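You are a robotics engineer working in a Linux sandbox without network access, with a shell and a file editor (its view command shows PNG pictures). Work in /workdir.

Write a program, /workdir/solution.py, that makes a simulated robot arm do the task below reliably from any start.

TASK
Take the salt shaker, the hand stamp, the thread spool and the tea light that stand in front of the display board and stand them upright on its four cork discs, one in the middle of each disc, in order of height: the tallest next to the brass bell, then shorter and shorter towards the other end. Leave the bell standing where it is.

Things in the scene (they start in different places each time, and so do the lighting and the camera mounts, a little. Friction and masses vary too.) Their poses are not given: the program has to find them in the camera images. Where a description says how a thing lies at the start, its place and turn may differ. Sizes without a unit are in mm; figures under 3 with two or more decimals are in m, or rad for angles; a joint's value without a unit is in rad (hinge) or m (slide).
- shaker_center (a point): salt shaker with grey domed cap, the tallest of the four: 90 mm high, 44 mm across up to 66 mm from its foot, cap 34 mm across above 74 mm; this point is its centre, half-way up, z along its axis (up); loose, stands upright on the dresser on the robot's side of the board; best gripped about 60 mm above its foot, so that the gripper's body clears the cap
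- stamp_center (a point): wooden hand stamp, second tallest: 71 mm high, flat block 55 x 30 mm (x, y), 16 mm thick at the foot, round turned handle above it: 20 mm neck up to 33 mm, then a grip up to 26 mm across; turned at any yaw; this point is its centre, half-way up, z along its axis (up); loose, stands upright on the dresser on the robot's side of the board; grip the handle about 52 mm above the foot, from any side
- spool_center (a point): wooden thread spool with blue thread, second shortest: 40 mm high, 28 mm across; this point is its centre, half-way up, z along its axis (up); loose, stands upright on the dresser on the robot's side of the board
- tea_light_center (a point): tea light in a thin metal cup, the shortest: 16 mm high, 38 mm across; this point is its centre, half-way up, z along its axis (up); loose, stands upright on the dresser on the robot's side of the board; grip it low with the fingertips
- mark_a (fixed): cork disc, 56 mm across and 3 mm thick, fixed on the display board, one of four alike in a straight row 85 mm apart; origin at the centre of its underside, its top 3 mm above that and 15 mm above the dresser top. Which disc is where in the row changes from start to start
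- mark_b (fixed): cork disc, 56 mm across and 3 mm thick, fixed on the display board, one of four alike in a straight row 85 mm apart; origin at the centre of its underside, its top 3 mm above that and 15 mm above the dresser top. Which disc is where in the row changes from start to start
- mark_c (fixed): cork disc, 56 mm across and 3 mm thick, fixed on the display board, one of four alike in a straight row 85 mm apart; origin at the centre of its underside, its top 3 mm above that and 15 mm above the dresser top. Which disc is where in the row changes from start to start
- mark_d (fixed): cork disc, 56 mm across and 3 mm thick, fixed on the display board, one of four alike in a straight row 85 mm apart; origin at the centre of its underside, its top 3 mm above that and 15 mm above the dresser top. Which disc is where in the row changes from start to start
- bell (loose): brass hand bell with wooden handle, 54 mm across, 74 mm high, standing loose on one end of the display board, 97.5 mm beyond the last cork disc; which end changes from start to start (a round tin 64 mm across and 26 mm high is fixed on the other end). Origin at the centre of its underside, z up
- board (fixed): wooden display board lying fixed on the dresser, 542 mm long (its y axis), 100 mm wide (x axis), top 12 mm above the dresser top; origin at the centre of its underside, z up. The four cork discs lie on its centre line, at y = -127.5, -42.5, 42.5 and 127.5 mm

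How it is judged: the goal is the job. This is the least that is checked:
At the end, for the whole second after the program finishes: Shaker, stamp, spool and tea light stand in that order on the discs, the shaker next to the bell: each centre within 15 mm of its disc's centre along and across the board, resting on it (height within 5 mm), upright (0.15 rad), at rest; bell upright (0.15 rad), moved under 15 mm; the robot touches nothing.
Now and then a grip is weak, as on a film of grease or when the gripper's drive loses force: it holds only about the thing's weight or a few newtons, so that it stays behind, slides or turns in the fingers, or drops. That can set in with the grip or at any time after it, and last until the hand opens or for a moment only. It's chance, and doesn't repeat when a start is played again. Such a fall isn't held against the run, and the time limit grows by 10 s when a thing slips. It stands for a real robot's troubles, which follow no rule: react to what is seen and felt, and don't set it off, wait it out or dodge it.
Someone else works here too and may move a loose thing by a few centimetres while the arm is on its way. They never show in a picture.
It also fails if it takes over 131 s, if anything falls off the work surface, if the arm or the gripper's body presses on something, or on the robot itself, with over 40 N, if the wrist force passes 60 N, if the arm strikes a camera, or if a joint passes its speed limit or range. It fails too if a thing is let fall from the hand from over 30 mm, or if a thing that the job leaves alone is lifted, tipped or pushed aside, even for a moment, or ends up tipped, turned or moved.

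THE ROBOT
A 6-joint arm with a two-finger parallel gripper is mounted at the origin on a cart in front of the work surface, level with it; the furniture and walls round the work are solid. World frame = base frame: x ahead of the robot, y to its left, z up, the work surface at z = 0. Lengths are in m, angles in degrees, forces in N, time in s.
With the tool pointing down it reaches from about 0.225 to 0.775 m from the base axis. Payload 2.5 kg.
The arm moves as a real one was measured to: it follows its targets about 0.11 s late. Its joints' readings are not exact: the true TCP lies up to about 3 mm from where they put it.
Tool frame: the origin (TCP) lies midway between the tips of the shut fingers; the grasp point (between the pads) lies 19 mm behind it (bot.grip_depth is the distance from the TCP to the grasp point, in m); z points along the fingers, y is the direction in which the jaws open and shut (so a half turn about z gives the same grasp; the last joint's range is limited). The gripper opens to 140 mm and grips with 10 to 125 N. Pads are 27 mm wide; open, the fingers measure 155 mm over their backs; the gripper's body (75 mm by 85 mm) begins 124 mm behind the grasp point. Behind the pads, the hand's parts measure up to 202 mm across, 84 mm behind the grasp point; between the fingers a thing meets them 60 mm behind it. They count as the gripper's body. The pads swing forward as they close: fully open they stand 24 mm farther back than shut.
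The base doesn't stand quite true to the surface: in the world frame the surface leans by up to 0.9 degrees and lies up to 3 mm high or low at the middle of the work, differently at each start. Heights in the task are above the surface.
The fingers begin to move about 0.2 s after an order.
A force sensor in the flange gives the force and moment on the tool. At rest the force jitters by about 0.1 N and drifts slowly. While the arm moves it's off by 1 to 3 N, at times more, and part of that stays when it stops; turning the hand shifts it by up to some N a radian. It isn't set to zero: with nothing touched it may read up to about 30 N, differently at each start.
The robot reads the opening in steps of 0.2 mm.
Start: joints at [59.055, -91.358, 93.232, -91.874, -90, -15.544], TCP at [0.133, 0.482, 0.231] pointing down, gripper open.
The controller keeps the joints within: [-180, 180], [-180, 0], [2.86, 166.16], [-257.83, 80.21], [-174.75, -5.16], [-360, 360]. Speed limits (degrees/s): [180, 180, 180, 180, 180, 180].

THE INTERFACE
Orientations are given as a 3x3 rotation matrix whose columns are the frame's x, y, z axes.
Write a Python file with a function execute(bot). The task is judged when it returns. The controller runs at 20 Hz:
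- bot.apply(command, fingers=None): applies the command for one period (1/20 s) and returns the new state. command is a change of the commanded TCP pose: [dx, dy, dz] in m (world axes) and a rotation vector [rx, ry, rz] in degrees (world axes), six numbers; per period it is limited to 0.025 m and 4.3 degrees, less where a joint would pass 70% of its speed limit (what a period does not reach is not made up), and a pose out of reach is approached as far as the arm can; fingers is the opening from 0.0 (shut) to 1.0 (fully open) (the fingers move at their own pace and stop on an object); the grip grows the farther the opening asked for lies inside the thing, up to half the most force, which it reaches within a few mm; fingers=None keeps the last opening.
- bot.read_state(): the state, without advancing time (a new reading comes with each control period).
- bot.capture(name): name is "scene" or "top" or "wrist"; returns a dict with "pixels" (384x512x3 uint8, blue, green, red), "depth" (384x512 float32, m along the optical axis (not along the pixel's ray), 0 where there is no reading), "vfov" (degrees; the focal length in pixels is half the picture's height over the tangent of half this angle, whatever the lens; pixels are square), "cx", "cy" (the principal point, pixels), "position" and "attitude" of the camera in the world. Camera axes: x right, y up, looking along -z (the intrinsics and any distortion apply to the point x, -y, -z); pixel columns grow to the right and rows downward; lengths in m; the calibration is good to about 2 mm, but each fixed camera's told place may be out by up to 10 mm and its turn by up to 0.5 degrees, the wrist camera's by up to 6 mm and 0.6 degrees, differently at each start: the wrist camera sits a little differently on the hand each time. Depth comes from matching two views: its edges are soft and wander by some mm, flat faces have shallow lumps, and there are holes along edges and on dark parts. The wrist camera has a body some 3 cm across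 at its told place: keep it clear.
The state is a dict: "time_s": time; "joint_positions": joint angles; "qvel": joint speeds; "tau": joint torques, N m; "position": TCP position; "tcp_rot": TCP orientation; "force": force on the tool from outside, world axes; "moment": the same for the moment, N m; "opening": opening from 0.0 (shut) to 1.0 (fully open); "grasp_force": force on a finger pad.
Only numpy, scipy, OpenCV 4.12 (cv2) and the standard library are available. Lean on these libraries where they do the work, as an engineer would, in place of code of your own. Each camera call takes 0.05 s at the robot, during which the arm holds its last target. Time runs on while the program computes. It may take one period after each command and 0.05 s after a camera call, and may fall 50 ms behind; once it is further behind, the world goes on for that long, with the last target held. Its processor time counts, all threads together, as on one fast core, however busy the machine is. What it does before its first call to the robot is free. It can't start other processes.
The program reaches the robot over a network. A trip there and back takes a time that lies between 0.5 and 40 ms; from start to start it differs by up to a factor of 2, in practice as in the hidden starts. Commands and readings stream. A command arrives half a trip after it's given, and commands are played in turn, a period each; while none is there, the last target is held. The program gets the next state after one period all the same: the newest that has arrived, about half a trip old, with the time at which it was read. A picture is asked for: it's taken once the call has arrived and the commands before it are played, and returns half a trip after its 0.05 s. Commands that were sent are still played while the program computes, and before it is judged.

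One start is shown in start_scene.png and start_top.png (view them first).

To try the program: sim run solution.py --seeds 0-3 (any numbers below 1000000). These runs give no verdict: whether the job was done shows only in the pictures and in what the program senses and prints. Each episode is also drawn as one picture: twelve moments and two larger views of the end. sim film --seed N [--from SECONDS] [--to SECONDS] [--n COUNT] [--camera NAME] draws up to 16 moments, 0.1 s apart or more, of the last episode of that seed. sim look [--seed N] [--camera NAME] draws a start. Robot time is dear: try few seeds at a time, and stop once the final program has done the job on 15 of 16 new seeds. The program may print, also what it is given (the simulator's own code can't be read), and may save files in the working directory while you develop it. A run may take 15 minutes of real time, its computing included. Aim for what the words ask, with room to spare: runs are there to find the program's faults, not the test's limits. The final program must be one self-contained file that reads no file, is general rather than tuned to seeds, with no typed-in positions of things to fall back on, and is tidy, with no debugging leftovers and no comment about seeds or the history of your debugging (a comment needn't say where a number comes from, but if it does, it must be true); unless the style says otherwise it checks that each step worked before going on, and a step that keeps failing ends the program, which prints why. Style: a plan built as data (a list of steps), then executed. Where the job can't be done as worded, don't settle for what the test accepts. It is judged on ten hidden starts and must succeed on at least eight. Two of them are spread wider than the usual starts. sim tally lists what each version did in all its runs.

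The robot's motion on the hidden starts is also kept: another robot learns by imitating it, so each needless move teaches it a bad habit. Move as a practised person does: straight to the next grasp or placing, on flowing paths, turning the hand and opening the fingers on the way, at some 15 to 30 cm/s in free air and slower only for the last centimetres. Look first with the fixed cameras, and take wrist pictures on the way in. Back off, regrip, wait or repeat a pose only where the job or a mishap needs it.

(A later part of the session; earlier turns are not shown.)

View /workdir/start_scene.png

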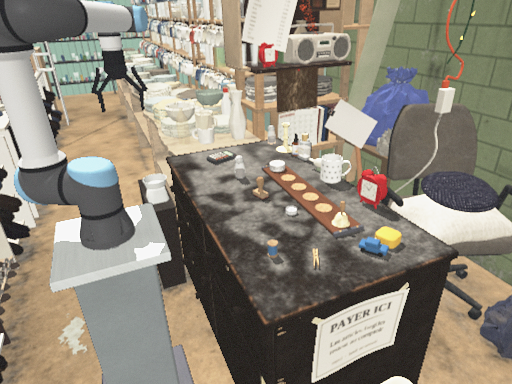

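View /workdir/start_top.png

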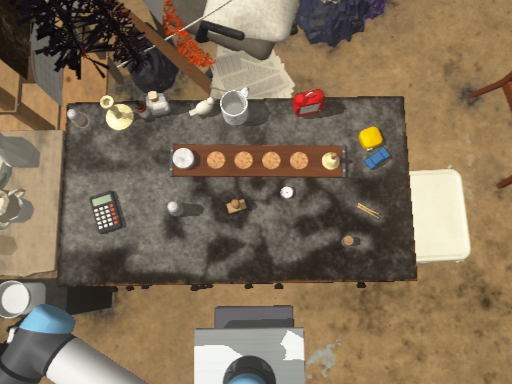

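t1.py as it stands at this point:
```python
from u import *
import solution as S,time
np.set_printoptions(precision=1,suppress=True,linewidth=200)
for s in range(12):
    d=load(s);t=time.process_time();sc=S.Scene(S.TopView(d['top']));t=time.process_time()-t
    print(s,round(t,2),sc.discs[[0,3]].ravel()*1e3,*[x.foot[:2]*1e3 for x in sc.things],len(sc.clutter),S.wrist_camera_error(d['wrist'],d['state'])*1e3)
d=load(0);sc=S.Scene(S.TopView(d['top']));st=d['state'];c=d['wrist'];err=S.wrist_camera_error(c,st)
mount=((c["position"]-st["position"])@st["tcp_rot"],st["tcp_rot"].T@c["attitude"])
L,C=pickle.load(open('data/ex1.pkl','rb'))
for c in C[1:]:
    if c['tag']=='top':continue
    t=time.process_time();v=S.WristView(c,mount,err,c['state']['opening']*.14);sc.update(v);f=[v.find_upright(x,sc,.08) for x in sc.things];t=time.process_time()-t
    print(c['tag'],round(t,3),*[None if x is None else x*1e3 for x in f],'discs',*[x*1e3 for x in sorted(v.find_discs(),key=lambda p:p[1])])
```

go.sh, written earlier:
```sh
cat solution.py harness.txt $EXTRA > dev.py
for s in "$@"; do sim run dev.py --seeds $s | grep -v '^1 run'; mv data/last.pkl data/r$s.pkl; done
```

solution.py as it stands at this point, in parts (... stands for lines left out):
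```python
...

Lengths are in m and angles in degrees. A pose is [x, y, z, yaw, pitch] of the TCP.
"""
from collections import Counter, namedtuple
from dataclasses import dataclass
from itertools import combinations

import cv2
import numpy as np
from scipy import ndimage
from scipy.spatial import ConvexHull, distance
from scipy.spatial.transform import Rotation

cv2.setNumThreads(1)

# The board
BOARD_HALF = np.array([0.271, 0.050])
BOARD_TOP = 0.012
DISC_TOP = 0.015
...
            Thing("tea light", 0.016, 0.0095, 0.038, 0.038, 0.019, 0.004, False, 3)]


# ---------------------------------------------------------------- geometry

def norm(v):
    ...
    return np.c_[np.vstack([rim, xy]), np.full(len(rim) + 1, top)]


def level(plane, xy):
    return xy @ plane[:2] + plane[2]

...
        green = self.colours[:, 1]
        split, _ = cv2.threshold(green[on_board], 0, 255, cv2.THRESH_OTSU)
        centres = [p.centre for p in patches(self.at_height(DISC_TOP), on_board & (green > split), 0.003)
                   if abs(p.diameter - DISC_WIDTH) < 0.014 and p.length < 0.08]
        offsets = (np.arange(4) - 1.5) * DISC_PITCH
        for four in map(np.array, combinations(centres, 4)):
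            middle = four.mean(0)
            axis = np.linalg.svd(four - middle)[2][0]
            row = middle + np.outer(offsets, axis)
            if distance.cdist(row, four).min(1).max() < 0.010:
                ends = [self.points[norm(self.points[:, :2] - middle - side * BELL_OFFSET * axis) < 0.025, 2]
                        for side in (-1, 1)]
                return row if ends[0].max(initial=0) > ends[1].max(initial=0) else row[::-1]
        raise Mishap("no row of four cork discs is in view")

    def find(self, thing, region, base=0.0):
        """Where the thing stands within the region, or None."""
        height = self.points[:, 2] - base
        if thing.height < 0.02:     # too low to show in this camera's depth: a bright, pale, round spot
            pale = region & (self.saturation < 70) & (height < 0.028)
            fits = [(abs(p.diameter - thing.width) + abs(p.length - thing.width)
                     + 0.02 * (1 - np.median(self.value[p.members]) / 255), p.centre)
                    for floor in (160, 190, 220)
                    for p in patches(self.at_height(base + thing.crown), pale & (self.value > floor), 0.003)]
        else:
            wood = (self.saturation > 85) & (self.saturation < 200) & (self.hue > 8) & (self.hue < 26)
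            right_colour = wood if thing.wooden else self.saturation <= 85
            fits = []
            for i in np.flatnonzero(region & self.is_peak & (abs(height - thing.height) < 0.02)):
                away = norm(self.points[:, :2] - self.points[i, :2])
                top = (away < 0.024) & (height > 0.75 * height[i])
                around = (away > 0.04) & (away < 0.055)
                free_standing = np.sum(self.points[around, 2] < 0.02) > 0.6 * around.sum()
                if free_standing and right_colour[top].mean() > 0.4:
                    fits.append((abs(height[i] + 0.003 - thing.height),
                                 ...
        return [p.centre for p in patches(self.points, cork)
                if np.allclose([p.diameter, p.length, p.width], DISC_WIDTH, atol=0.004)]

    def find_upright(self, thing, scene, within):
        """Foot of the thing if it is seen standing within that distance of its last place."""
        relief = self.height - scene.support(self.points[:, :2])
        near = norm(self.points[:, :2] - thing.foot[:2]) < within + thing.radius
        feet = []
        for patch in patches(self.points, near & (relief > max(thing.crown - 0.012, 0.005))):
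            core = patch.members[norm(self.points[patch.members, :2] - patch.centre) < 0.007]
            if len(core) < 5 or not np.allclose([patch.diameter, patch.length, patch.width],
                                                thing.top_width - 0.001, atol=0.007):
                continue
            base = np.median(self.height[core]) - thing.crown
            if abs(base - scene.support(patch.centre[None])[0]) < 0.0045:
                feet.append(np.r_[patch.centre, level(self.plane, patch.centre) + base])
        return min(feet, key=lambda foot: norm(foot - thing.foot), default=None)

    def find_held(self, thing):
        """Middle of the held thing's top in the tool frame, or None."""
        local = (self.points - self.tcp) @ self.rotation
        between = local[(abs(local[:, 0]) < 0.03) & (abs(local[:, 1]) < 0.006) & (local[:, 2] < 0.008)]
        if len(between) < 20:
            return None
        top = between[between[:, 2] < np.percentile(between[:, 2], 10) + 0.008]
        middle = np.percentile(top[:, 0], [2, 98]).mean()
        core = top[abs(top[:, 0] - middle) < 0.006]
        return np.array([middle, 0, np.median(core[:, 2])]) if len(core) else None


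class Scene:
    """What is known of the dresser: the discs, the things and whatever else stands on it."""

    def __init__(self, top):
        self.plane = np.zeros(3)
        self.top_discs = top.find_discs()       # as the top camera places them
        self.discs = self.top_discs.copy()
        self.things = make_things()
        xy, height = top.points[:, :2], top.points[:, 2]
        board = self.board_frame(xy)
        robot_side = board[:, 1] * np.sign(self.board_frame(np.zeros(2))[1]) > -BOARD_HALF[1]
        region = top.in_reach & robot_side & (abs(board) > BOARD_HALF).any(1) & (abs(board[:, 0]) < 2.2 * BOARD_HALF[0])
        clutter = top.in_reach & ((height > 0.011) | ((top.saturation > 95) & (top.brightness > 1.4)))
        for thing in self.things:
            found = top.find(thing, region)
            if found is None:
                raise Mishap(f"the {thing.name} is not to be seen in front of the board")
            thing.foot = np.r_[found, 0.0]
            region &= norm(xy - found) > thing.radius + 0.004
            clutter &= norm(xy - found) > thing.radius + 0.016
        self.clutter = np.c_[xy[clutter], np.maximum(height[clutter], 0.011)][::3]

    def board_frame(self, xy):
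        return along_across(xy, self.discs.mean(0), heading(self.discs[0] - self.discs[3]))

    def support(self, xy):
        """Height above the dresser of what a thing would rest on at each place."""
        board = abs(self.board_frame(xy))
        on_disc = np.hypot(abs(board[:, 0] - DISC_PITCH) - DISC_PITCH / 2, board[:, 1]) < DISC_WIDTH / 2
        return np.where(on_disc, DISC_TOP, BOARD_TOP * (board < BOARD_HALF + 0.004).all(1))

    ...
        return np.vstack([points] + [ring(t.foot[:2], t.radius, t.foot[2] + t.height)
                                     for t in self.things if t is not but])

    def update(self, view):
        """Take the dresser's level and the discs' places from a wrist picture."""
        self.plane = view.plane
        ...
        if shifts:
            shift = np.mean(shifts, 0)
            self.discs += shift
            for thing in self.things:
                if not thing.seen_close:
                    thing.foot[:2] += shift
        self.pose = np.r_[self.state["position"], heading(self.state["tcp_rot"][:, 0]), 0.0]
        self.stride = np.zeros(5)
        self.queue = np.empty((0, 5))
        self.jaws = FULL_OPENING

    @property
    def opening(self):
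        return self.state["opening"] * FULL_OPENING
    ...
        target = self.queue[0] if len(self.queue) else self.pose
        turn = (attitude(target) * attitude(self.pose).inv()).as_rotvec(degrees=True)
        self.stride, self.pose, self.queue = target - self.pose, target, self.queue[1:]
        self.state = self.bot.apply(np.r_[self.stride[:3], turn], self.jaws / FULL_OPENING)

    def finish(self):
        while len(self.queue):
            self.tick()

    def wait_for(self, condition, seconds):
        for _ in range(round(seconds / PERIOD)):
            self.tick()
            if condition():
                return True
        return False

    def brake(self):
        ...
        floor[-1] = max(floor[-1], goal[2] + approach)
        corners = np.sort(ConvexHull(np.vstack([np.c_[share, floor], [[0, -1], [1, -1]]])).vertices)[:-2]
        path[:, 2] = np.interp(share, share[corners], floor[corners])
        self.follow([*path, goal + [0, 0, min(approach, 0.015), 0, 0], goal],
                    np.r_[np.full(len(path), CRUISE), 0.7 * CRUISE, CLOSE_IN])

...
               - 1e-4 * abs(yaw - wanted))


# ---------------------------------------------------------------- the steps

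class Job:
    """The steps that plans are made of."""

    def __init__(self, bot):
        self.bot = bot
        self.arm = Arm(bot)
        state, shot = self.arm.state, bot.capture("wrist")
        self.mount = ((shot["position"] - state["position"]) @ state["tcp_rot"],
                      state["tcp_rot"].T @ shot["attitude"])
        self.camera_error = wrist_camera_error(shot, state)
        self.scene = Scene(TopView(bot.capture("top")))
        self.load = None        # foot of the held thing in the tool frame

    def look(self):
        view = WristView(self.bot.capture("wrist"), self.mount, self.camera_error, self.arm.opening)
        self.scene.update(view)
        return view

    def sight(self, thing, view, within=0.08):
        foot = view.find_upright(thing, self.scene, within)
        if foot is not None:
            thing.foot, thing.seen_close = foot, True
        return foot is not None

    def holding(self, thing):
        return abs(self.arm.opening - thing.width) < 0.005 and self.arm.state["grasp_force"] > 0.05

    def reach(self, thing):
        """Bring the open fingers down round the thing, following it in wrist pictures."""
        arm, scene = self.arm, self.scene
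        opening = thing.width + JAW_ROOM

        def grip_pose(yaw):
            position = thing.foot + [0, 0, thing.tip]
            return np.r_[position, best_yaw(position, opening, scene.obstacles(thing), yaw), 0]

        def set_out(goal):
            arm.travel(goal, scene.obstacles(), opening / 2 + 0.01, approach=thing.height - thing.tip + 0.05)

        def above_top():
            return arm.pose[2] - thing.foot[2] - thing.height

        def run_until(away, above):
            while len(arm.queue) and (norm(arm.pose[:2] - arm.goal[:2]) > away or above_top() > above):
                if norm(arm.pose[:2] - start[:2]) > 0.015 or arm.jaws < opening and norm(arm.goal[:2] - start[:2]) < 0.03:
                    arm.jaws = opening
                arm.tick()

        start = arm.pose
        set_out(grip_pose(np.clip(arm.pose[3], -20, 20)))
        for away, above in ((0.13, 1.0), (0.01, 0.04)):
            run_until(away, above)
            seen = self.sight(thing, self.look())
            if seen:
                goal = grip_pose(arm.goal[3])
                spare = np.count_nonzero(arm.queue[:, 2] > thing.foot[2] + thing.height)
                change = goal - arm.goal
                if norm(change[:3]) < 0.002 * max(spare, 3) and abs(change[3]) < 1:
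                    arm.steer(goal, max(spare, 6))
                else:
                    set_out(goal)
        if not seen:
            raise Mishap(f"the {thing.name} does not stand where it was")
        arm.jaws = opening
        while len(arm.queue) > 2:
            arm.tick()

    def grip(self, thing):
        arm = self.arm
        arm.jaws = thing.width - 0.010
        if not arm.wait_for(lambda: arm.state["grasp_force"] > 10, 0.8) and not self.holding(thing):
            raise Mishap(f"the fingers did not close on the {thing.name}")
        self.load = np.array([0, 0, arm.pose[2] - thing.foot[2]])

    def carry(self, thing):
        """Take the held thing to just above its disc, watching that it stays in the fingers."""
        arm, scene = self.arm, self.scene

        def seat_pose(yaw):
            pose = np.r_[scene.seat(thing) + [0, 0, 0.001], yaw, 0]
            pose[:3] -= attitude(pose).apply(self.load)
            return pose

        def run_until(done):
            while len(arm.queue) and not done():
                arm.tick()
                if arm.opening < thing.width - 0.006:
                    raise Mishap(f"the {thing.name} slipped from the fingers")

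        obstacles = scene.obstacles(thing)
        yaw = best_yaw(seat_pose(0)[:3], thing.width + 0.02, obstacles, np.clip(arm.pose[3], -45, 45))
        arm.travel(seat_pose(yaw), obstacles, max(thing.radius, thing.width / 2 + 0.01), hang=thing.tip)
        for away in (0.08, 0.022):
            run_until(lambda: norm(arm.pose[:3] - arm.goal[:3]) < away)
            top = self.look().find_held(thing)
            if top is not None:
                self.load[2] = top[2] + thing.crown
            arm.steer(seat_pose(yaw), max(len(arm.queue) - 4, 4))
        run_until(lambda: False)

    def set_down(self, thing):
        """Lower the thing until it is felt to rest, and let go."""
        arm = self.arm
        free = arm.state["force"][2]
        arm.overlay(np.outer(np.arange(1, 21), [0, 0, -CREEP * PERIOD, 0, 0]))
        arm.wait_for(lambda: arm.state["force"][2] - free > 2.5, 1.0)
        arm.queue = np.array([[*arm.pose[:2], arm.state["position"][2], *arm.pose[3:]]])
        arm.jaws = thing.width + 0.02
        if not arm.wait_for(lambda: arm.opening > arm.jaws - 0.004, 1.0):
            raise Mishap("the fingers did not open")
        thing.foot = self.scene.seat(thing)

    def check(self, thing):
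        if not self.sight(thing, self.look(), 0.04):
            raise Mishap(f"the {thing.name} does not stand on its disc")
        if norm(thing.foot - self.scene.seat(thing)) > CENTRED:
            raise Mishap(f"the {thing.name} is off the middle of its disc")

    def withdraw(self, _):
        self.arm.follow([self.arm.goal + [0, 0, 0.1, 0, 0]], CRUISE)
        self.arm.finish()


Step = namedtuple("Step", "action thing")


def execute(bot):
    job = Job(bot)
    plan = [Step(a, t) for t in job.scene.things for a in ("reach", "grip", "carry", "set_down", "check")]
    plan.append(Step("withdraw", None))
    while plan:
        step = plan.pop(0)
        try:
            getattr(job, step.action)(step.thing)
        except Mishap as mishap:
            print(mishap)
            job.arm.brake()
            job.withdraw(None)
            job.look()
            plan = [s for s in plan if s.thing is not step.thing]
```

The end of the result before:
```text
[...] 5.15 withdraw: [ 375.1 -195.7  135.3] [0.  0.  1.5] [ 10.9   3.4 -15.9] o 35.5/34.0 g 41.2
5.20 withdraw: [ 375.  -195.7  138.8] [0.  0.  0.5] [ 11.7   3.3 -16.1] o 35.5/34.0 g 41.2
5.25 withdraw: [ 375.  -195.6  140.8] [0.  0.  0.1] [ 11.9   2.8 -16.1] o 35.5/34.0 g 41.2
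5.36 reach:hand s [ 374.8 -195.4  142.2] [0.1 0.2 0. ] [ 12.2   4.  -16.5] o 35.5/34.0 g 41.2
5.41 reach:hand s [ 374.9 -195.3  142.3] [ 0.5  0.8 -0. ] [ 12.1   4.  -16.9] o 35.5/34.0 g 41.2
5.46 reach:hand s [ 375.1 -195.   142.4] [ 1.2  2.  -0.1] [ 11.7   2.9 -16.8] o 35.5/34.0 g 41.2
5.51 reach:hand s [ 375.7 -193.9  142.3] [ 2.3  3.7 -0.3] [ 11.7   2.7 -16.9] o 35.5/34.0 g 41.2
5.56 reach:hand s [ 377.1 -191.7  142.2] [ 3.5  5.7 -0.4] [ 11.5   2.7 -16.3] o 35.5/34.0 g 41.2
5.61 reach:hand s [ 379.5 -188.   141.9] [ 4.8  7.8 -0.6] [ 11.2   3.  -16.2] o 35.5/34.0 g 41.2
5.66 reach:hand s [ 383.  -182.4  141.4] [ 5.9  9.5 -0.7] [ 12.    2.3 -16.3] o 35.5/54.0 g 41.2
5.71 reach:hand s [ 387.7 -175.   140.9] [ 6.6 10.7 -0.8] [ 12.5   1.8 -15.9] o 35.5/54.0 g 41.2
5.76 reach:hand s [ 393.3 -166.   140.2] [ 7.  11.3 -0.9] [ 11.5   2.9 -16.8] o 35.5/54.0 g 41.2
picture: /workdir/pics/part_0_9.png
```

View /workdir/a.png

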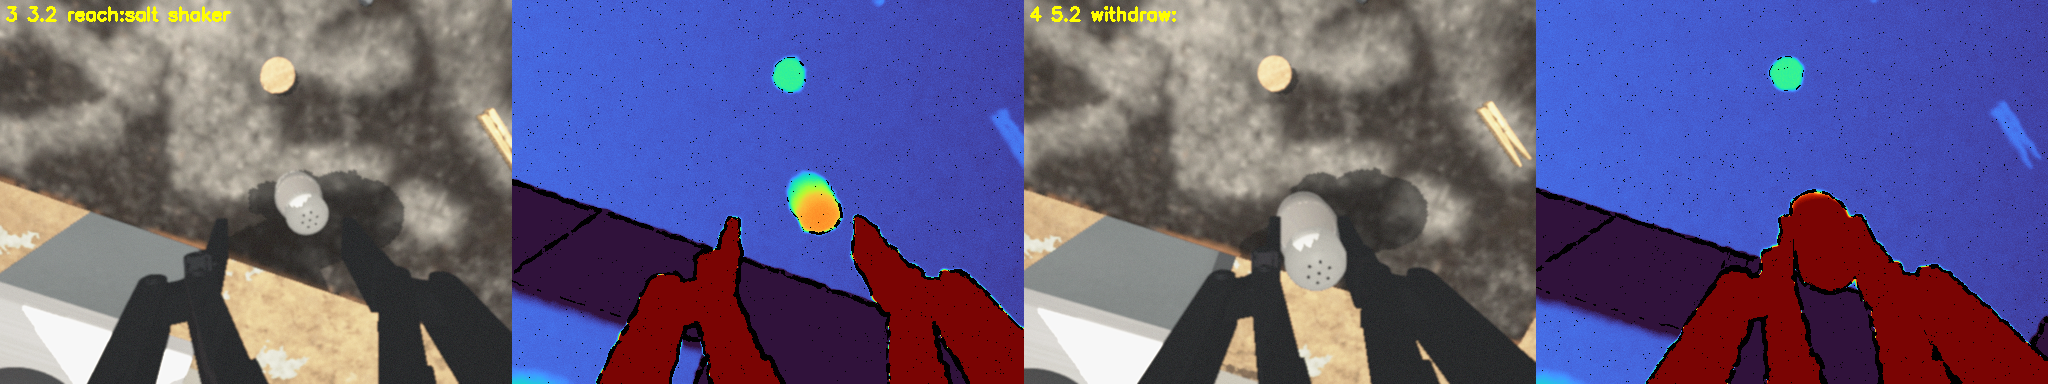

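```bash
cd /workdir; python3 - <<'E'
s=open('solution.py').read()
def between(a,b,new):
    global s
    i=s.index(a);j=s.index(b,i) if b else len(s)
    s=s[:i]+new+s[j:]
def rep(a,b):
    global s
    assert s.count(a)==1,a
    s=s.replace(a,b)

between("# The board\n","# ---------------------------------------------------------------- geometry",'''# The board; heights are above the dresser
BOARD_HALF = np.array([0.271, 0.050])
BOARD_TOP = 0.012
DISC_TOP = 0.015
DISC_WIDTH = 0.056
DISC_PITCH = 0.085
BELL_OFFSET = 0.225         # from the board's middle; the tin is opposite
BELL_RADIUS, BELL_TOP = 0.027, 0.086
TIN_RADIUS, TIN_TOP = 0.032, 0.038

# The hand
FULL_OPENING = 0.140
PAD_HALF = 0.0135
PAD_LENGTH = 0.060
WRIST_LENGTH = 0.34         # from the TCP back to the wrist's centre
JAW_ROOM = 0.028            # opening beyond a thing's width when the fingers pass it
SQUEEZE = 0.009             # opening asked for inside a thing's width

# Motion
PERIOD = 0.05
CRUISE = 0.27
UP_DOWN = 0.19
CLOSE_IN = 0.09             # speed over the last centimetres
CREEP = 0.010               # speed when feeling for contact
TURN_RATE = 70.0
SMOOTHING = np.hanning(12)[1:-1] / np.hanning(12).sum()
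CLEARANCE = 0.025
INNER_RADIUS = 0.32         # paths bend round the base at this distance
OUTER_RADIUS = 0.75
UP = np.array([0, 0, 1, 0, 0])

TOUCH_FORCE = 3.0
KNOCK_FORCE = 15.0
CENTRED = 0.007             # a thing farther than this from its disc's middle is placed again
MAX_TRIES = 6               # searches for one thing before giving up

Step = namedtuple("Step", "action thing")
PICK_AND_PLACE = ("reach", "grip", "carry", "set_down", "check")
STAND_UP = ("reach_fallen", "grip", "swing_upright", "set_down", "search")
LAY_OUT = ("reach_fallen", "grip", "lay_out", "set_down", "search")


def steps(actions, thing):
    return [Step(action, thing) for action in actions]


class Mishap(Exception):
    """A step did not have the effect it should."""


@dataclass(eq=False)
class Thing:
    name: str
    slot: int               # its disc, counted from the bell
    wooden: bool
    height: float
    crown: float            # height of the middle of its top face
    top_width: float
    width: float            # where it is gripped
    radius: float           # of its footprint
    tip: float              # height of the fingertips above its foot when gripping
    outline: tuple          # (height, half width) pairs, as seen from the side
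    foot: np.ndarray = None
    fallen: float = None    # heading from foot to top while it lies on its side
    seen_close: bool = False


def make_things():
    return [
        Thing("salt shaker", 0, False, height=0.090, crown=0.0895, top_width=0.032, width=0.038, radius=0.022,
              tip=0.041, outline=((0, 0.022), (0.02, 0.022), (0.045, 0.019), (0.084, 0.017), (0.090, 0.008))),
        Thing("hand stamp", 1, True, height=0.071, crown=0.0705, top_width=0.025, width=0.026, radius=0.032,
              tip=0.033, outline=((0, 0.0275), (0.016, 0.0275), (0.017, 0.010), (0.033, 0.010), (0.071, 0.013))),
        Thing("thread spool", 2, True, height=0.040, crown=0.040, top_width=0.028, width=0.028, radius=0.014,
              tip=0.008, outline=((0, 0.014), (0.040, 0.014))),
        Thing("tea light", 3, False, height=0.016, crown=0.009, top_width=0.038, width=0.038, radius=0.019,
              tip=0.004, outline=((0, 0.019), (0.016, 0.019))),
    ]


''')
between("def ring(","def level(",'''def cylinder(xy, radius, top):
    """Obstacle points that cover the top of an upright cylinder."""
    rings = [xy + r * direction(np.arange(0, 360, 20)).T for r in np.arange(radius, 0, -0.008)]
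    return np.c_[np.vstack(rings), np.full(18 * len(rings), top)]


''')
between("        offsets = (np.arange(4)","    def find(self",'''        offsets = (np.arange(4) - 1.5) * DISC_PITCH
        rows = []
        for four in map(np.array, combinations(centres, 4)):
            middle = four.mean(0)
            axis = np.linalg.svd(four - middle)[2][0]
            row = middle + np.outer(offsets, axis)
            misfit = distance.cdist(row, four).min(1).max()
            if misfit < 0.010:
                first, last = (self.highest(middle + side * BELL_OFFSET * axis) for side in (-1, 1))
                if min(first, last) > (DISC_TOP + TIN_TOP) / 2:
                    rows.append((misfit, row if first > last else row[::-1]))
        if not rows:
            raise Mishap("no row of four cork discs between a bell and a tin is in view")
        return min(rows, key=lambda fit: fit[0])[1]

    def highest(self, xy):
        return self.points[norm(self.points[:, :2] - xy) < 0.025, 2].max(initial=0)

    def hidden(self, xy, height):
        """Whether something overhead, such as the arm, covers part of this place."""
        above = self.at_height(height)
        seen = patches(above, norm(above[:, :2] - xy) < 0.035, 0.003)
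        return max((p.diameter for p in seen), default=0) < 0.066

''')
rep("if abs(p.diameter - DISC_WIDTH) < 0.014 and p.length < 0.08]","if abs(p.diameter - DISC_WIDTH) < 0.014 and p.length < 0.08 and self.highest(p.centre) < TIN_TOP]")
rep("np.sum(self.points[around, 2] < 0.02)","np.sum(height[around] < 0.02)")
between("    def find_upright(","class Scene",'''    def find_upright(self, thing, scene, within):
        """Foot of the thing if it is seen standing within that distance of its last place."""
        near = norm(self.points[:, :2] - thing.foot[:2]) < within + thing.radius
        points, height = self.points[near], self.height[near]
        relief = height - scene.support(points[:, :2])
        feet = []
        for patch in patches(points, relief > max(thing.crown - 0.012, 0.005)):
            core = patch.members[norm(points[patch.members, :2] - patch.centre) < 0.007]
            whole = abs(patch.diameter - thing.top_width) < 0.006 and patch.length - patch.width < 0.005
            if len(core) >= 5 and whole and abs(np.median(relief[core]) - thing.crown) < 0.0045:
                feet.append(np.r_[patch.centre, scene.ground(patch.centre, thing.radius / 2)])
        feet = [foot for foot in feet if scene.vacant(foot[None, :2], thing)[0]]
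        return min(feet, key=lambda foot: norm(foot - thing.foot), default=None)

    def find_fallen(self, thing, scene):
        """Foot and heading of the thing if it is seen lying on its side."""
        relief = self.height - scene.support(self.points[:, :2])
        proud = (relief > 0.007) & (norm(self.points[:, :2]) < 0.85)
        points, relief = self.points[proud], relief[proud]
        stations = np.linspace(0, thing.height, 50)
        half_width = np.interp(stations, *np.transpose(thing.outline))
        balance = np.average(stations, weights=half_width)
        diameter = 2 * np.sqrt(2 * half_width.mean() * thing.height / np.pi)
        fits = []
        for patch in patches(points, scene.vacant(points[:, :2], thing)):
            ridge = np.percentile(relief[patch.members], 90)
            if not (0.8 < patch.diameter / diameter < 1.15 and 0.8 < ridge / thing.width < 2.2):
                continue
            body = points[patch.members]
            for angle in heading(patch.centre - thing.foot[:2]) + np.arange(-180, 180, 3):
                foot = patch.centre - balance * direction(angle)
                along, across = along_across(body[:, :2], foot, angle).T
                outside = np.hypot(np.maximum(abs(across) - np.interp(along, stations, half_width) + 0.003, 0),
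                                   np.maximum(abs(along - thing.height / 2) - thing.height / 2 + 0.003, 0))
                at_grip = body[abs(along - 0.7 * thing.height) < 0.012, 2]
                if len(at_grip):
                    # Where both ends look alike, the foot is the end nearer to where the thing was lost.
                    fits.append((np.sqrt(np.mean(outside ** 2)) + 0.002 * norm(foot - thing.foot[:2]),
                                 np.r_[foot, np.percentile(at_grip, 95) - thing.width / 2], angle))
        misfit, foot, angle = min(fits, key=lambda fit: fit[0], default=(np.inf, None, None))
        return (foot, angle) if misfit < 0.004 else None

    def find_held(self, thing):
        """Middle of the top of the thing between the fingers, in the tool frame, or None."""
        local = (self.points - self.tcp) @ self.rotation
        between = local[(abs(local[:, 0]) < 0.035) & (abs(local[:, 1]) < 0.006) & (local[:, 2] < 0.008)
                        & (self.height > 0.005)]
        if len(between) < 15:
            return None
        top = between[between[:, 2] < np.percentile(between[:, 2], 10) + 0.008]
        middle = np.percentile(top[:, 0], [2, 98]).mean()
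        core = top[abs(top[:, 0] - middle) < thing.top_width / 4]
        return np.array([middle, 0, np.median(core[:, 2])]) if len(core) else None


''')
rep("        for thing in self.things:\n            found = top.find","        clutter &= (abs(board) > BOARD_HALF + 0.008).any(1)\n        for thing in self.things:\n            found = top.find")
rep('''region = top.in_reach & robot_side & (abs(board) > BOARD_HALF).any(1) & (abs(board[:, 0]) < 2.2 * BOARD_HALF[0])''','''in_front = robot_side & (abs(board[:, 0]) < 2.2 * BOARD_HALF[0])
        region = top.in_reach & in_front & (abs(board) > BOARD_HALF).any(1)''')
rep('''        self.clutter = np.c_[xy[clutter], np.maximum(height[clutter], 0.011)][::3]
''','''        solid = [i for patch in patches(top.points, clutter, 0.004) for i in patch.members[::3]]
        self.clutter = np.c_[xy[solid], np.maximum(height[solid], 0.011)]
        self.first_places = [thing.foot[:2].copy() for thing in self.things]
''')
between("    def seat(","    def update(",'''    def ground(self, xy, radius):
        """World height at which a foot of that radius comes to rest here."""
        return level(self.plane, xy) + self.support(cylinder(xy, radius, 0)[:, :2]).max()

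    def seat(self, thing):
        """The middle of the top of the thing's disc."""
        xy = self.discs[thing.slot]
        return np.r_[xy, level(self.plane, xy) + DISC_TOP]

    def seated(self, thing):
        return thing.fallen is None and norm(thing.foot[:2] - self.discs[thing.slot]) < CENTRED

    def furnishings(self, but=None):
        """World points on top of the clutter, the bell, the tin and the things."""
        middle, to_bell = self.discs.mean(0), BELL_OFFSET * direction(heading(self.discs[0] - self.discs[3]))
        fixed = np.vstack([self.clutter + np.r_[middle - self.top_discs.mean(0), 0],
                           cylinder(middle + to_bell, BELL_RADIUS, BELL_TOP),
                           cylinder(middle - to_bell, TIN_RADIUS, TIN_TOP)])
        fixed[:, 2] += level(self.plane, fixed[:, :2])
        return np.vstack([fixed] + [cylinder(thing.foot[:2], thing.radius, thing.foot[2] + thing.height)
                                    for thing in self.things if thing is not but])

    def obstacles(self, but=None):
        """The furnishings and the board's edge."""
        corners = BOARD_HALF * [[1, 1], [1, -1], [-1, -1], [-1, 1]]
        edge = np.vstack([np.linspace(a, b, int(norm(a - b) / 0.007)) for a, b in zip(corners, np.roll(corners, 1, 0))])
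        edge = self.discs.mean(0) + along_across(edge, 0, -heading(self.discs[0] - self.discs[3]))
        return np.vstack([self.furnishings(but), np.c_[edge, level(self.plane, edge) + BOARD_TOP]])

    def vacant(self, xy, but):
        """Which of the places are not taken by something known."""
        return KDTree(self.furnishings(but)[:, :2]).query(xy)[0] > 0.005

''')
rep("from scipy.spatial import ConvexHull, distance","from scipy.spatial import ConvexHull, KDTree, distance")
rep("from collections import Counter, namedtuple","from collections import Counter, deque, namedtuple")
rep("        self.jaws = FULL_OPENING\n","        self.jaws = FULL_OPENING\n        self.lifts = deque([self.state[\"force\"][2]], maxlen=7)      # latest upward forces on the tool\n")
rep("self.jaws / FULL_OPENING)\n",'''self.jaws / FULL_OPENING)
        self.lifts.append(self.state["force"][2])

    def advance(self):
        """One period of a motion in free air; a knock makes the arm draw back."""
        self.tick()
        if self.stride[2] < 0 and self.lifts[-1] - np.median(self.lifts) > KNOCK_FORCE:
            self.queue = np.r_[self.state["position"], self.pose[3:]] + np.outer([0.003, 0.005, 0.005], UP)
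            while len(self.queue):
                self.tick()
            raise Mishap("the hand came down on something")
''')
rep('''    def finish(self):
        while len(self.queue):
            self.tick()
''','''    def finish(self, but=0):
        while len(self.queue) > but:
            self.advance()
''')
between("        self.follow([*path, goal","# ---------------------------------------------------------------- the steps",'''        self.follow([*path, goal + 0.015 * UP, goal], np.r_[UP_DOWN, np.full(len(path) - 1, CRUISE), UP_DOWN, CLOSE_IN])


def hand_points(opening):
    """Points on the outside of the fingers, the gripper's body and the camera, in the tool frame."""
    slices = ((0, PAD_HALF, 0.008), (0.022, PAD_HALF, 0.012), (0.045, PAD_HALF, 0.016),
              (0.07, 0.019, 0.035), (0.105, 0.019, 0.035), (0.143, 0.04, 0.035))
    points = [(x, side * (opening / 2 + y), -behind) for behind, half, thick in slices
              for x in (-half, 0, half) for y in (0, thick) for side in (-1, 1)]
    return np.array(points + [(x, 0, -0.143) for x in (-0.04, 0.04)] + [(0.1, y, -0.205) for y in (-0.03, 0)])


def hand_room(poses, opening, obstacles):
    """For each pose, the least distance between the hand and the obstacles, which reach down to the dresser."""
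    outline, rooms = hand_points(opening), []
    for pose in poses:
        hand = pose[:3] + attitude(pose).apply(outline)
        near = obstacles[((obstacles > hand.min(0) - 0.04).all(1)) & (obstacles < hand.max(0) + 0.04)[:, :2].all(1)]
        over = np.maximum(hand[:, None, 2] - near[:, 2], 0)
        rooms.append(np.hypot(distance.cdist(hand[:, :2], near[:, :2]), over).min(initial=0.04))
    return np.array(rooms)


def roomiest(poses, opening, obstacles, wanted_yaw, enough=0.018):
    """Of the poses, the one that leaves the hand room with the least turn."""
    room = np.minimum(hand_room(poses, opening, obstacles), enough)
    return poses[np.argmax(room - 1e-4 * abs(np.array(poses)[:, 3] - wanted_yaw))]


def easy_yaws(xy, wanted):
    """Yaws round the wanted one that keep the camera on the hand's far side."""
    return [yaw for yaw in wanted + np.arange(-360, 361, 7.5) if abs(yaw - heading(xy)) < 100]


def unwound(yaw, xy):
    """The same yaw, within half a turn of the arm's own heading."""
    return heading(xy) + (yaw - heading(xy) + 180) % 360 - 180


def reachable(pose):
    wrist = pose[:3] - attitude(pose).apply([0, 0, WRIST_LENGTH])
    return INNER_RADIUS < norm(wrist[:2]) < OUTER_RADIUS and wrist[0] > 0.2


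def side_grip(thing, foot, fallen, lean, station):
    """Pose for gripping a fallen thing that far from its foot, the hand leaning back over its top."""
    xy = foot[:2] + (station - PAD_HALF * np.sin(np.radians(lean))) * direction(fallen)
    z = foot[2] - 0.010 + PAD_HALF * np.sin(np.radians(lean))
    return np.r_[xy, z, unwound(fallen + 180, xy), -lean]


''')
between("class Job:",None,'''class Job:
    """The steps that plans are made of. A step may return further steps to be done next."""

    def __init__(self, bot):
        self.bot = bot
        self.arm = Arm(bot)
        self.scene = Scene(TopView(bot.capture("top")))
        state, shot = self.arm.state, bot.capture("wrist")
        self.mount = ((shot["position"] - state["position"]) @ state["tcp_rot"],
                      state["tcp_rot"].T @ shot["attitude"])
        self.camera_error = wrist_camera_error(shot, state)
        self.held_foot = None       # of the held thing, in the tool frame
        self.held_top = None
        self.held_feel = None       # opening and pad force of the grip
        self.gap = 0.0              # left under the held thing for set_down to feel its way through

    # -- sensing

    def look(self):
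        view = WristView(self.bot.capture("wrist"), self.mount, self.camera_error, self.arm.opening)
        self.scene.update(view)
        return view

    def sight(self, thing, view, within):
        foot = view.find_upright(thing, self.scene, within)
        if foot is not None:
            thing.foot, thing.fallen, thing.seen_close = foot, None, True
        return foot is not None

    def in_view(self, thing):
        """Whether the wrist camera now sees the thing's top past the fingers."""
        state, eye = self.arm.state, self.mount[0]
        top = (thing.foot + [0, 0, thing.height] - state["position"]) @ state["tcp_rot"]
        scale = eye[2] / (eye[2] - top[2])
        x, y, _ = eye + scale * (top - eye)
        radius = scale * thing.top_width / 2 + 0.003
        ahead = PAD_HALF < x - radius and max(x, abs(y)) + radius < 0.12
        between = abs(x) < 0.04 and abs(y) + radius < self.arm.opening / 2
        return ahead or between

    def feel(self):
        return self.arm.opening, self.arm.state["grasp_force"]

    def empty_handed(self):
        opening, force = self.feel()
        return opening < self.arm.jaws + 0.001 and force < 1.0

    def grip_changed(self):
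        (opening, force), (old_opening, old_force) = self.feel(), self.held_feel
        return abs(opening - old_opening) > 0.0012 or force < 0.5 * old_force - 1

    def keep_hold(self, thing):
        """One period of carrying."""
        self.arm.advance()
        thing.foot = np.r_[self.arm.state["position"][:2], thing.foot[2]]
        if self.empty_handed():
            raise Mishap(f"the {thing.name} slipped from the fingers")

    # -- picking and placing

    def reach(self, thing):
        """Bring the open fingers down round the thing, following it in wrist pictures."""
        arm, scene = self.arm, self.scene
        opening, start = thing.width + JAW_ROOM, arm.pose

        def grip_pose(yaw, enough):
            position, obstacles = thing.foot + [0, 0, thing.tip], scene.obstacles(thing)
            if hand_room([np.r_[position, yaw, 0]], opening, obstacles)[0] > enough:
                return np.r_[position, yaw, 0]
            return roomiest([np.r_[position, y, 0] for y in easy_yaws(position, yaw)], opening, obstacles, yaw)

        def set_out(goal):
            way = norm(goal[:2] - arm.pose[:2])
            if way < 0.007 and abs(goal[3] - arm.pose[3]) < 1:
                arm.brake()
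                arm.follow([np.r_[goal[:2], max(arm.goal[2], goal[2]), goal[3:]], goal], [CRUISE, CLOSE_IN])
            else:
                hover = np.interp(way, [0.05, 0.12], [CLEARANCE, 0.06])
                arm.travel(goal, scene.obstacles(), opening / 2 + 0.01, approach=thing.height - thing.tip + hover)

        def away():
            return norm(arm.pose[:2] - arm.goal[:2])

        def last_chance():
            return away() < 0.003 and arm.pose[2] < thing.foot[2] + thing.height + 0.04

        def run_until(done):
            while len(arm.queue) and not done():
                if norm(arm.pose[:2] - start[:2]) > 0.015:
                    arm.jaws = opening
                arm.advance()

        def correct():
            """Aim at the thing's newly seen place; tell whether the present approach can be kept."""
            goal = grip_pose(arm.goal[3], 0.008)
            spare = np.count_nonzero(arm.queue[:, 2] > thing.foot[2] + thing.height + 0.005)
            change = goal - arm.goal
            slight = norm(change[:2]) < max(0.003 * spare, 0.007) and abs(change[3]) <= 0.6 * spare
            if slight:
                arm.steer(goal, max(spare, 6))
            else:
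                set_out(goal)
            return slight

        close_by = norm(thing.foot[:2] - start[:2]) < 0.06 and abs(start[3] - heading(start)) < 100
        set_out(grip_pose(start[3] if close_by else np.clip(start[3], -25, 25), 0.018))
        run_until(lambda: last_chance() or (away() < 0.09 and self.in_view(thing)))
        if away() > 0.01 and self.sight(thing, self.look(), 0.08):
            correct()
        for _ in range(3):
            run_until(last_chance)
            if not self.sight(thing, self.look(), 0.08):
                raise Mishap(f"the {thing.name} does not stand where it did")
            if correct():
                return arm.finish(but=2)
        raise Mishap(f"the {thing.name} does not keep still")

    def grip(self, thing):
        """Close the fingers; a picture taken before they arrive tells how the thing will sit in them."""
        arm = self.arm
        arm.jaws = thing.width - SQUEEZE
        arm.tick()
        arm.tick()
        if thing.fallen is None:
            view = self.look()
            self.sight(thing, view, 0.015)
            top = view.find_held(thing)
            crown = thing.foot + [0, 0, thing.crown] if top is None else view.tcp + view.rotation @ top
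        openings = [arm.opening]

        def closed():
            openings.append(arm.opening)
            return arm.opening < thing.width + 0.007 and abs(openings[-1] - openings[-2]) < 0.001

        if not arm.wait_for(closed, 1.0) or self.empty_handed():
            raise Mishap(f"the fingers did not close on the {thing.name}")
        to_tool = attitude(arm.pose).inv()
        self.held_foot = to_tool.apply(thing.foot - arm.pose[:3]) * [1, 0, 1]
        if thing.fallen is None:
            self.held_top = to_tool.apply(crown - arm.pose[:3]) * [1, 0, 1]
        self.held_feel = self.feel()

    def carry(self, thing):
        """Take the held thing to just above its disc, watching how it sits in the fingers."""
        arm, scene = self.arm, self.scene
        slip = np.zeros(3)

        def seat_pose(yaw):
            self.gap = 0.0015 if norm(slip) < 0.003 else 0.008
            pose = np.r_[scene.seat(thing), yaw, 0] + (self.gap + slip[2]) * UP
            pose[:3] -= attitude(pose).apply(self.held_foot)
            return pose

        def set_out(goal):
            arm.travel(goal, scene.obstacles(thing), max(thing.radius, thing.width / 2 + 0.01),
                       hang=self.held_foot[2] + slip[2])

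        wanted = np.clip(arm.pose[3], -45, 45)
        set_out(roomiest([seat_pose(yaw) for yaw in easy_yaws(scene.seat(thing), wanted)],
                         thing.width + JAW_ROOM, scene.obstacles(thing), wanted, enough=0.012))
        looks = [0.09, 0.022]
        while len(arm.queue) > 3:
            self.keep_hold(thing)
            due = looks and norm(arm.pose[:3] - arm.goal[:3]) < looks[0]
            if due or self.grip_changed():
                looks, self.held_feel = looks[1:] if due else looks, self.feel()
                top = self.look().find_held(thing)
                if top is None:
                    raise Mishap(f"the {thing.name} is no longer between the fingers")
                slip = top - self.held_top
                goal = seat_pose(arm.goal[3])
                if goal[2] - arm.goal[2] > 0.012:
                    set_out(goal)
                    looks = looks or [0.022]
                else:
                    arm.steer(goal, int(np.clip(len(arm.queue) - 5, 4, 8)))

    def set_down(self, thing):
        """Lower the thing until it is felt to rest, and let go."""
        arm = self.arm
        free, seconds = np.median(arm.lifts), (2 * self.gap + 0.004) / CREEP
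        arm.overlay(np.outer(np.arange(PERIOD, seconds, PERIOD), -CREEP * UP))
        arm.wait_for(lambda: arm.lifts[-1] - free > TOUCH_FORCE, seconds)
        arm.queue = np.array([[*arm.pose[:2], arm.state["position"][2], *arm.pose[3:]]])
        self.let_go(thing)

    def let_go(self, thing):
        arm = self.arm
        arm.jaws = thing.width + JAW_ROOM
        if not arm.wait_for(lambda: arm.opening > arm.jaws - 0.012, 1.0):
            raise Mishap("the fingers did not open")

    def check(self, thing):
        if not self.sight(thing, self.look(), 0.04) or not self.scene.seated(thing):
            raise Mishap(f"the {thing.name} does not stand in the middle of its disc")

    def inspect(self, _):
        """Lift the hand clear and see that the whole row still stands."""
        arm, scene = self.arm, self.scene
        arm.follow([arm.goal + max(0.125 - arm.goal[2], 0) * UP], CRUISE)
        arm.finish()
        view, top = self.look(), TopView(self.bot.capture("top"))
        for thing, disc in zip(scene.things, scene.top_discs):
            if self.sight(thing, view, 0.06):
                stands = norm(thing.foot[:2] - scene.discs[thing.slot]) < 1.4 * CENTRED
            else:
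                found = top.find(thing, norm(top.points[:, :2] - disc) < 0.04, DISC_TOP)
                stands = top.hidden(disc, DISC_TOP + thing.height) or (
                    found is not None and norm(found - disc) < 1.6 * CENTRED)
            if not stands:
                print(f"The {thing.name} seems to have left its place.")
                return [Step("search", thing), Step("inspect", thing)]

    # -- putting mishaps right

    def put_down(self, thing):
        """Stop and free the hand; a thing still in it is first lowered to whatever lies beneath."""
        arm = self.arm
        arm.brake()
        if arm.jaws < thing.width and not arm.wait_for(self.empty_handed, 0.2):
            ground = self.scene.ground(arm.pose[:2], thing.radius)
            self.gap = max(arm.pose[2] - ground, 0) / 2
            self.set_down(thing)
        self.let_go(thing)
        arm.finish()

    def search(self, thing):
        """Find the thing, from here if it can be seen, and tell what is still to be done with it."""
        arm, scene = self.arm, self.scene
        if arm.pose[4] or not self.sight(thing, self.look(), 0.12):
            last = thing.foot[:2]
            for offset in ((0, 0), (0.1, 0), (0, 0.25), (-0.15, 0.15), (-0.15, -0.15), (0, -0.25)):
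                xy = last + offset
                xy *= np.clip(norm(xy) - 0.04, INNER_RADIUS, OUTER_RADIUS - 0.05) / norm(xy)
                arm.follow([arm.goal + max(0.13 - arm.goal[2], 0) * UP, np.r_[xy, 0.17, heading(xy), 0]], CRUISE)
                arm.finish()
                view = self.look()
                if self.sight(thing, view, 0.5):
                    break
                lying = view.find_fallen(thing, scene)
                if lying:
                    (thing.foot, thing.fallen), thing.seen_close = lying, True
                    return steps(STAND_UP if self.can_lean(thing, *lying) else LAY_OUT, thing)
            else:
                raise Mishap(f"the {thing.name} cannot be found")
        return [] if scene.seated(thing) else steps(PICK_AND_PLACE, thing)

    def leaning_grip(self, thing, foot, fallen):
        return side_grip(thing, foot, fallen, 45, thing.tip + self.bot.grip_depth)

    def can_lean(self, thing, foot, fallen, enough=0.008):
        pose = self.leaning_grip(thing, foot, fallen)
        return reachable(pose) and hand_room([pose], thing.width + JAW_ROOM, self.scene.obstacles(thing))[0] > enough

    def reach_fallen(self, thing):
        """Bring the fingers round a fallen thing: leaning if there is room, else from straight above."""
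        arm, scene = self.arm, self.scene
        opening = thing.width + JAW_ROOM
        goal = self.leaning_grip(thing, thing.foot, thing.fallen)
        if not self.can_lean(thing, thing.foot, thing.fallen):
            poses = [side_grip(thing, thing.foot, thing.fallen, 0, share * thing.height) for share in (0.7, 0.55, 0.8)]
            for pose in poses:
                pose[2] = max(pose[2], scene.ground(pose[:2], opening / 2 + 0.008) + 0.002)
                pose[3] -= 180 * np.round((pose[3] - heading(pose)) / 180)
            goal = roomiest(poses, opening, scene.furnishings(thing), 0)
            if hand_room([goal], opening, scene.furnishings(thing))[0] < 0.004:
                raise Mishap(f"there is no room for the fingers round the fallen {thing.name}")
        arm.follow([np.r_[goal[:2], 0.13, goal[3:]], goal + 0.015 * UP, goal], [CRUISE, UP_DOWN, CLOSE_IN / 2])
        arm.finish(but=2)

    def carry_turning(self, thing, goal):
        """Carry a thing gripped on its side to the goal, turning the hand above everything near."""
        self.arm.travel(goal + self.gap * UP, self.scene.obstacles(thing), 0.08, hang=norm(self.held_foot) + 0.005)
        while len(self.arm.queue) > 3:
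            self.keep_hold(thing)

    def swing_upright(self, thing):
        """Lean the hand the other way, which stands the thing up, and bring it over its disc."""
        seat = self.scene.seat(thing)
        poses = [np.r_[seat, heading(seat) + turn, 45] for turn in range(-180, 181, 15)]
        for pose in poses:
            pose[:3] -= attitude(pose).apply(self.held_foot)
        poses = [pose for pose in poses if reachable(pose)]
        room = hand_room(poses, thing.width + JAW_ROOM, self.scene.furnishings(thing))
        free = [pose for pose, r in zip(poses, room) if r >= min(room.max(), 0.025)]
        self.gap = 0.008
        self.carry_turning(thing, min(free, key=lambda pose: abs(pose[3] - self.arm.pose[3])))

    def lay_out(self, thing):
        """Move a fallen thing to a free place and turn it so that the leaning hand can take it."""
        arm, scene = self.arm, self.scene
        to_foot = attitude(arm.pose).apply(self.held_foot)
        places = [arm.pose[:2]] + [(a + b) / 2 for a, b in combinations_with_replacement(scene.first_places, 2)]
        room = distance.cdist(places, scene.obstacles(thing)[:, :2]).min(1)
        options = [(xy, turn) for xy, r in zip(places, room) if r > 0.08 for turn in range(-105, 106, 15)]
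        for xy, turn in sorted(options, key=lambda option: norm(option[0] - arm.pose[:2]) + abs(option[1]) / 300):
            foot = np.r_[xy + along_across(to_foot[:2], 0, -turn), level(scene.plane, xy) + thing.width / 2]
            if all(self.can_lean(thing, foot, thing.fallen + turn + error, 0.02) for error in (-15, 15)):
                self.gap = 0.008
                return self.carry_turning(thing, np.r_[xy, foot[2] - to_foot[2], arm.pose[3] + turn, 0])
        raise Mishap(f"there is no free place to turn the {thing.name}")


def execute(bot):
    try:
        job = Job(bot)
    except Mishap as mishap:
        print(f"Stopping: {mishap}.")
        return
    things = job.scene.things
    plan = [step for thing in things for step in steps(PICK_AND_PLACE, thing)] + [Step("inspect", things[-1])]
    searches, trouble = Counter(), None
    while plan:
        action, thing = plan.pop(0)
        searches[thing] += action == "search"
        if searches[thing] > MAX_TRIES:
            print(f"Stopping: the {thing.name} could not be placed; the last trouble was that {trouble}.")
            return
        try:
            plan[:0] = getattr(job, action)(thing) or []
        except Mishap as mishap:
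            trouble = mishap
            print(f"In step '{action}': {mishap}.")
            if action == "put_down":
                print("Stopping: the hand cannot be freed.")
                return
            rest = [step for step in plan if step.thing is not thing and step.action != "inspect"]
            plan = steps(("put_down", "search"), thing) + rest + [Step("inspect", thing)]
    print("All four things stand on their discs.")
''')
rep("from itertools import combinations","from itertools import combinations, combinations_with_replacement")
open('solution.py','w').write(s)
h=open('harness.txt').read()
i=h.index("            if n=='grip'");j=h.index("            if n=='check'")
h=h[:i]+'''            if n=='grip' and self.held_foot is not None: _N.append(f'load {np.round(self.held_foot*1e3,1)} {self.arm.opening*1e3:.1f}mm {self.feel()[1]:.0f}N')
            if n in('carry','swing_upright','lay_out'): self._z=self.arm.goal[2];_N.append(f'gap {self.gap*1e3}')
            if n=='set_down': _N.append(f'crept {(getattr(self,"_z",0)-self.arm.pose[2])*1e3:.1f}')
            if n=='search': print(' '.join(_N),f'search @{self.bot.t:.1f}',np.round(thing.foot*1e3),thing.fallen,np.round((thing.foot-self.scene.seat(thing))*1e3,1));_N.clear()
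'''+h[j:]
h=h.replace('"swing","stand_up","lay_out","reach_lying"','"swing_upright","put_down","lay_out","reach_fallen"')
open('harness.txt','w').write(h)
E
python3 t1.py; bash go.sh 0 9 11
```

```text
0 0.09 [630.9 -61.2 677.7 189.5] [ 378.8 -190.1] [549.1  87.7] [ 474.5 -138.5] [399.5 271.1] 1303 [-2.6  2.5 -1.3]
1 0.09 [680.4  -5.2 639.8 246.6] [ 510.8 -130.7] [359.3 301.9] [500.1  21.8] [394.9 141.2] 1848 [-1.5 -3.1 -0.6]
2 0.08 [ 676.1  109.5  637.9 -142.6] [530.4 233.3] [513.5 -42.3] [479.1  95. ] [ 374.2 -315.2] 1253 [-3.9  1.6  1.2]
3 0.08 [ 627.9   83.   635.7 -171.9] [ 509.4 -175.9] [365.6 218.2] [479.3   1.4] [430.4 172. ] 1489 [ 1.3  0.8 -2.2]
4 0.08 [ 586.1 -122.8  626.2  129. ] [ 392.7 -112.3] [492.9 279.5] [ 375.  -252.1] [453.5  52.3] 1315 [3.  0.7 3.9]
5 0.09 [666.2 -53.2 687.  201. ] [531.4  88.8] [486.4 -37.7] [356.8 265.4] [ 423.6 -326.2] 1346 [5.5 2.1 2.1]
6 0.07 [605.7 216.  595.8 -38.8] [ 410.1 -112.4] [ 462.7 -207.7] [506.7  96.6] [457.3 325.4] 1362 [ 1.1  2.5 -4.1]
7 0.08 [621.7  44.1 646.5 297.9] [485.4 -82.3] [ 520.4 -272.5] [534.7 333.1] [492.3 105.8] 1195 [ 1.  -0.8 -1.3]
8 0.08 [621.4 186.  647.7 -67.6] [ 337.2 -312.7] [ 484.3 -112.3] [390.4 179.9] [471.5 234.5] 1316 [-1.2 -1.2 -1.3]
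9 0.08 [ 678.1 -135.8  653.3  118. ] [ 491.4 -202. ] [540.2  90.3] [ 491.6 -267.3] [409.7 311.6] 1258 [ 0.2  3.4 -1. ]
10 0.07 [ 666.9   70.7  633.7 -182.2] [508.  -95.4] [ 401.8 -258.7] [526.6  53.9] [519.5 136.4] 1201 [-2.5 -3.   3.1]
11 0.08 [556.6 180.1 512.8 -71.1] [404.8   7.1] [ 353.1 -229.2] [381.2 203. ] [ 467.8 -264.8] 1518 [-3.9  2.9  2.2]
moving 0.012 None None None [392.8 272.4   4.3] discs
moving 0.011 None None None [392.3 272.    5. ] discs
tea 0.011 None None None [392.1 272.4   5.6] discs
moving 0.01 None None None None discs
moving 0.012 None [548.4  92.1   3.4] None None discs
stamp 0.012 None [548.8  89.7   4. ] None None discs [629.3 -57.8] [643.2  26.3] [657.2 110.3] [671. 194.]
stamp70 0.013 None [546.9  90.6   4.1] None [387.8 269.5   7. ] discs [656.4 108. ] [670.1 191.8]
stamp-70 0.012 None [549.6  87.8   4. ] None None discs [645.6  26. ] [659.5 110. ] [673.2 193.9]
moving 0.012 None None [ 471.1 -136.5    0.7] None discs [644.6  26.5] [658.7 110.6] [672.4 194.7]
moving 0.013 None [547.1  86.2   5.2] [ 468.6 -137.4    1.4] None discs [628.5 -57. ] [642.3  26.8]
spool 0.012 None None [ 468.3 -136.7    2.2] None discs
shaker 0.011 [ 375.7 -196.9    1.7] None [ 465.8 -136.1    2.4] None discs
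shut 0.011 None None None None discs
open 0.012 None [543.7  88.6   4.5] None None discs
seed 0: ran (27.6 s, 0.22 s of it while the program computed)
  peaks (forces smoothed over 0.04 s; joint_speed as a share of its limit): {'wrist_N': 12.13, 'joint_speed': 0.28}
  printed:
    salt shaker @4.0 [ 375. -196.    2.] load [ 0.4  0.  40.9] 34.2mm 61N gap 8.0 crept 7.9 off [-2.4 -4.1 -0. ]
    hand stamp @9.8 [548.  91.   4.] load [ 0.9  0.  32.9] 22.4mm 61N gap 1.5 crept 0.7 off [ 0.2 -0.8 -0. ]
    thread spool @14.3 [ 468. -137.    2.] load [-0.  0.  8.] 25.2mm 61N gap 1.5 crept 1.7 off [-1.2  0.6  0. ]
    tea light @20.1 [391. 271.   6.] load [0.9 0.  4.1] 32.7mm 61N gap 1.5 crept 1.4 off [-0.1  0.2  0. ]
    The salt shaker seems to have left its place.
     search @25.5 [622. -63.  18.] None [-3.6 -5.5 -0.1]
    All four things stand on their discs.
seed 0 drawn, picture: /workdir/pics/film_16_0.png
seed 9: ran (28.14 s, 0.21 s of it while the program computed)
  peaks (forces smoothed over 0.04 s; joint_speed as a share of its limit): {'wrist_N': 8.59, 'joint_speed': 0.37}; upsets: ['shaker was moved 22 mm at 3.0 s']
  printed:
    salt shaker @5.5 [ 470. -223.    1.] load [ 0.2  0.  40.9] 33.9mm 61N gap 1.5 crept 1.4 off [-0.1 -0.4  0. ]
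    hand stamp @10.8 [533.  89.  -2.] load [ 0.1 -0.  32.7] 22.4mm 61N gap 1.5 crept 0.9 off [ 1.3  1.6 -0. ]
    thread spool @15.8 [ 488. -272.    1.] load [-0.6  0.   7.8] 25.2mm 61N gap 1.5 crept 1.4 off [-0.2  0.2 -0. ]
    tea light @21.9 [397. 309.  -2.] load [ 0.2 -0.   3.7] 33.4mm 61N gap 8.0 crept 7.9 off [ 0.1 -0.3  0. ]
    All four things stand on their discs.
seed 9 drawn, picture: /workdir/pics/film_17_9.png
seed 11: ran (26.09 s, 0.2 s of it while the program computed)
  peaks (forces smoothed over 0.04 s; joint_speed as a share of its limit): {'wrist_N': 13.36, 'joint_speed': 0.25}
  printed:
    In step 'reach': the salt shaker does not stand where it did.
    salt shaker @2.6 [418.   5.   0.] search @2.8 [424.   8.  -3.] None [-145.4 -170.9  -13.6]
    salt shaker @3.9 [424.   8.  -3.] load [ 0.5  0.  41. ] 33.9mm 61N gap 1.5 crept 1.5 off [ 0.3 -0.7  0. ]
    hand stamp @9.7 [ 372. -227.   -2.] load [ 0.  -0.  33.1] 21.9mm 61N gap 1.5 crept 1.1 off [-0.7  1.6 -0. ]
    thread spool @15.1 [393. 201.  -4.] load [ 0.2 -0.   8.1] 25.1mm 61N gap 1.5 crept 5.9 off [-0.3  0.3 -0. ]
    tea light @21.1 [ 478. -266.   -1.] load [ 0.7 -0.   4. ] 33.0mm 61N gap 1.5 crept 1.4 off [ 0.4 -0.8  0. ]
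    All four things stand on their discs.
seed 11 drawn, picture: /workdir/pics/film_18_11.png
```

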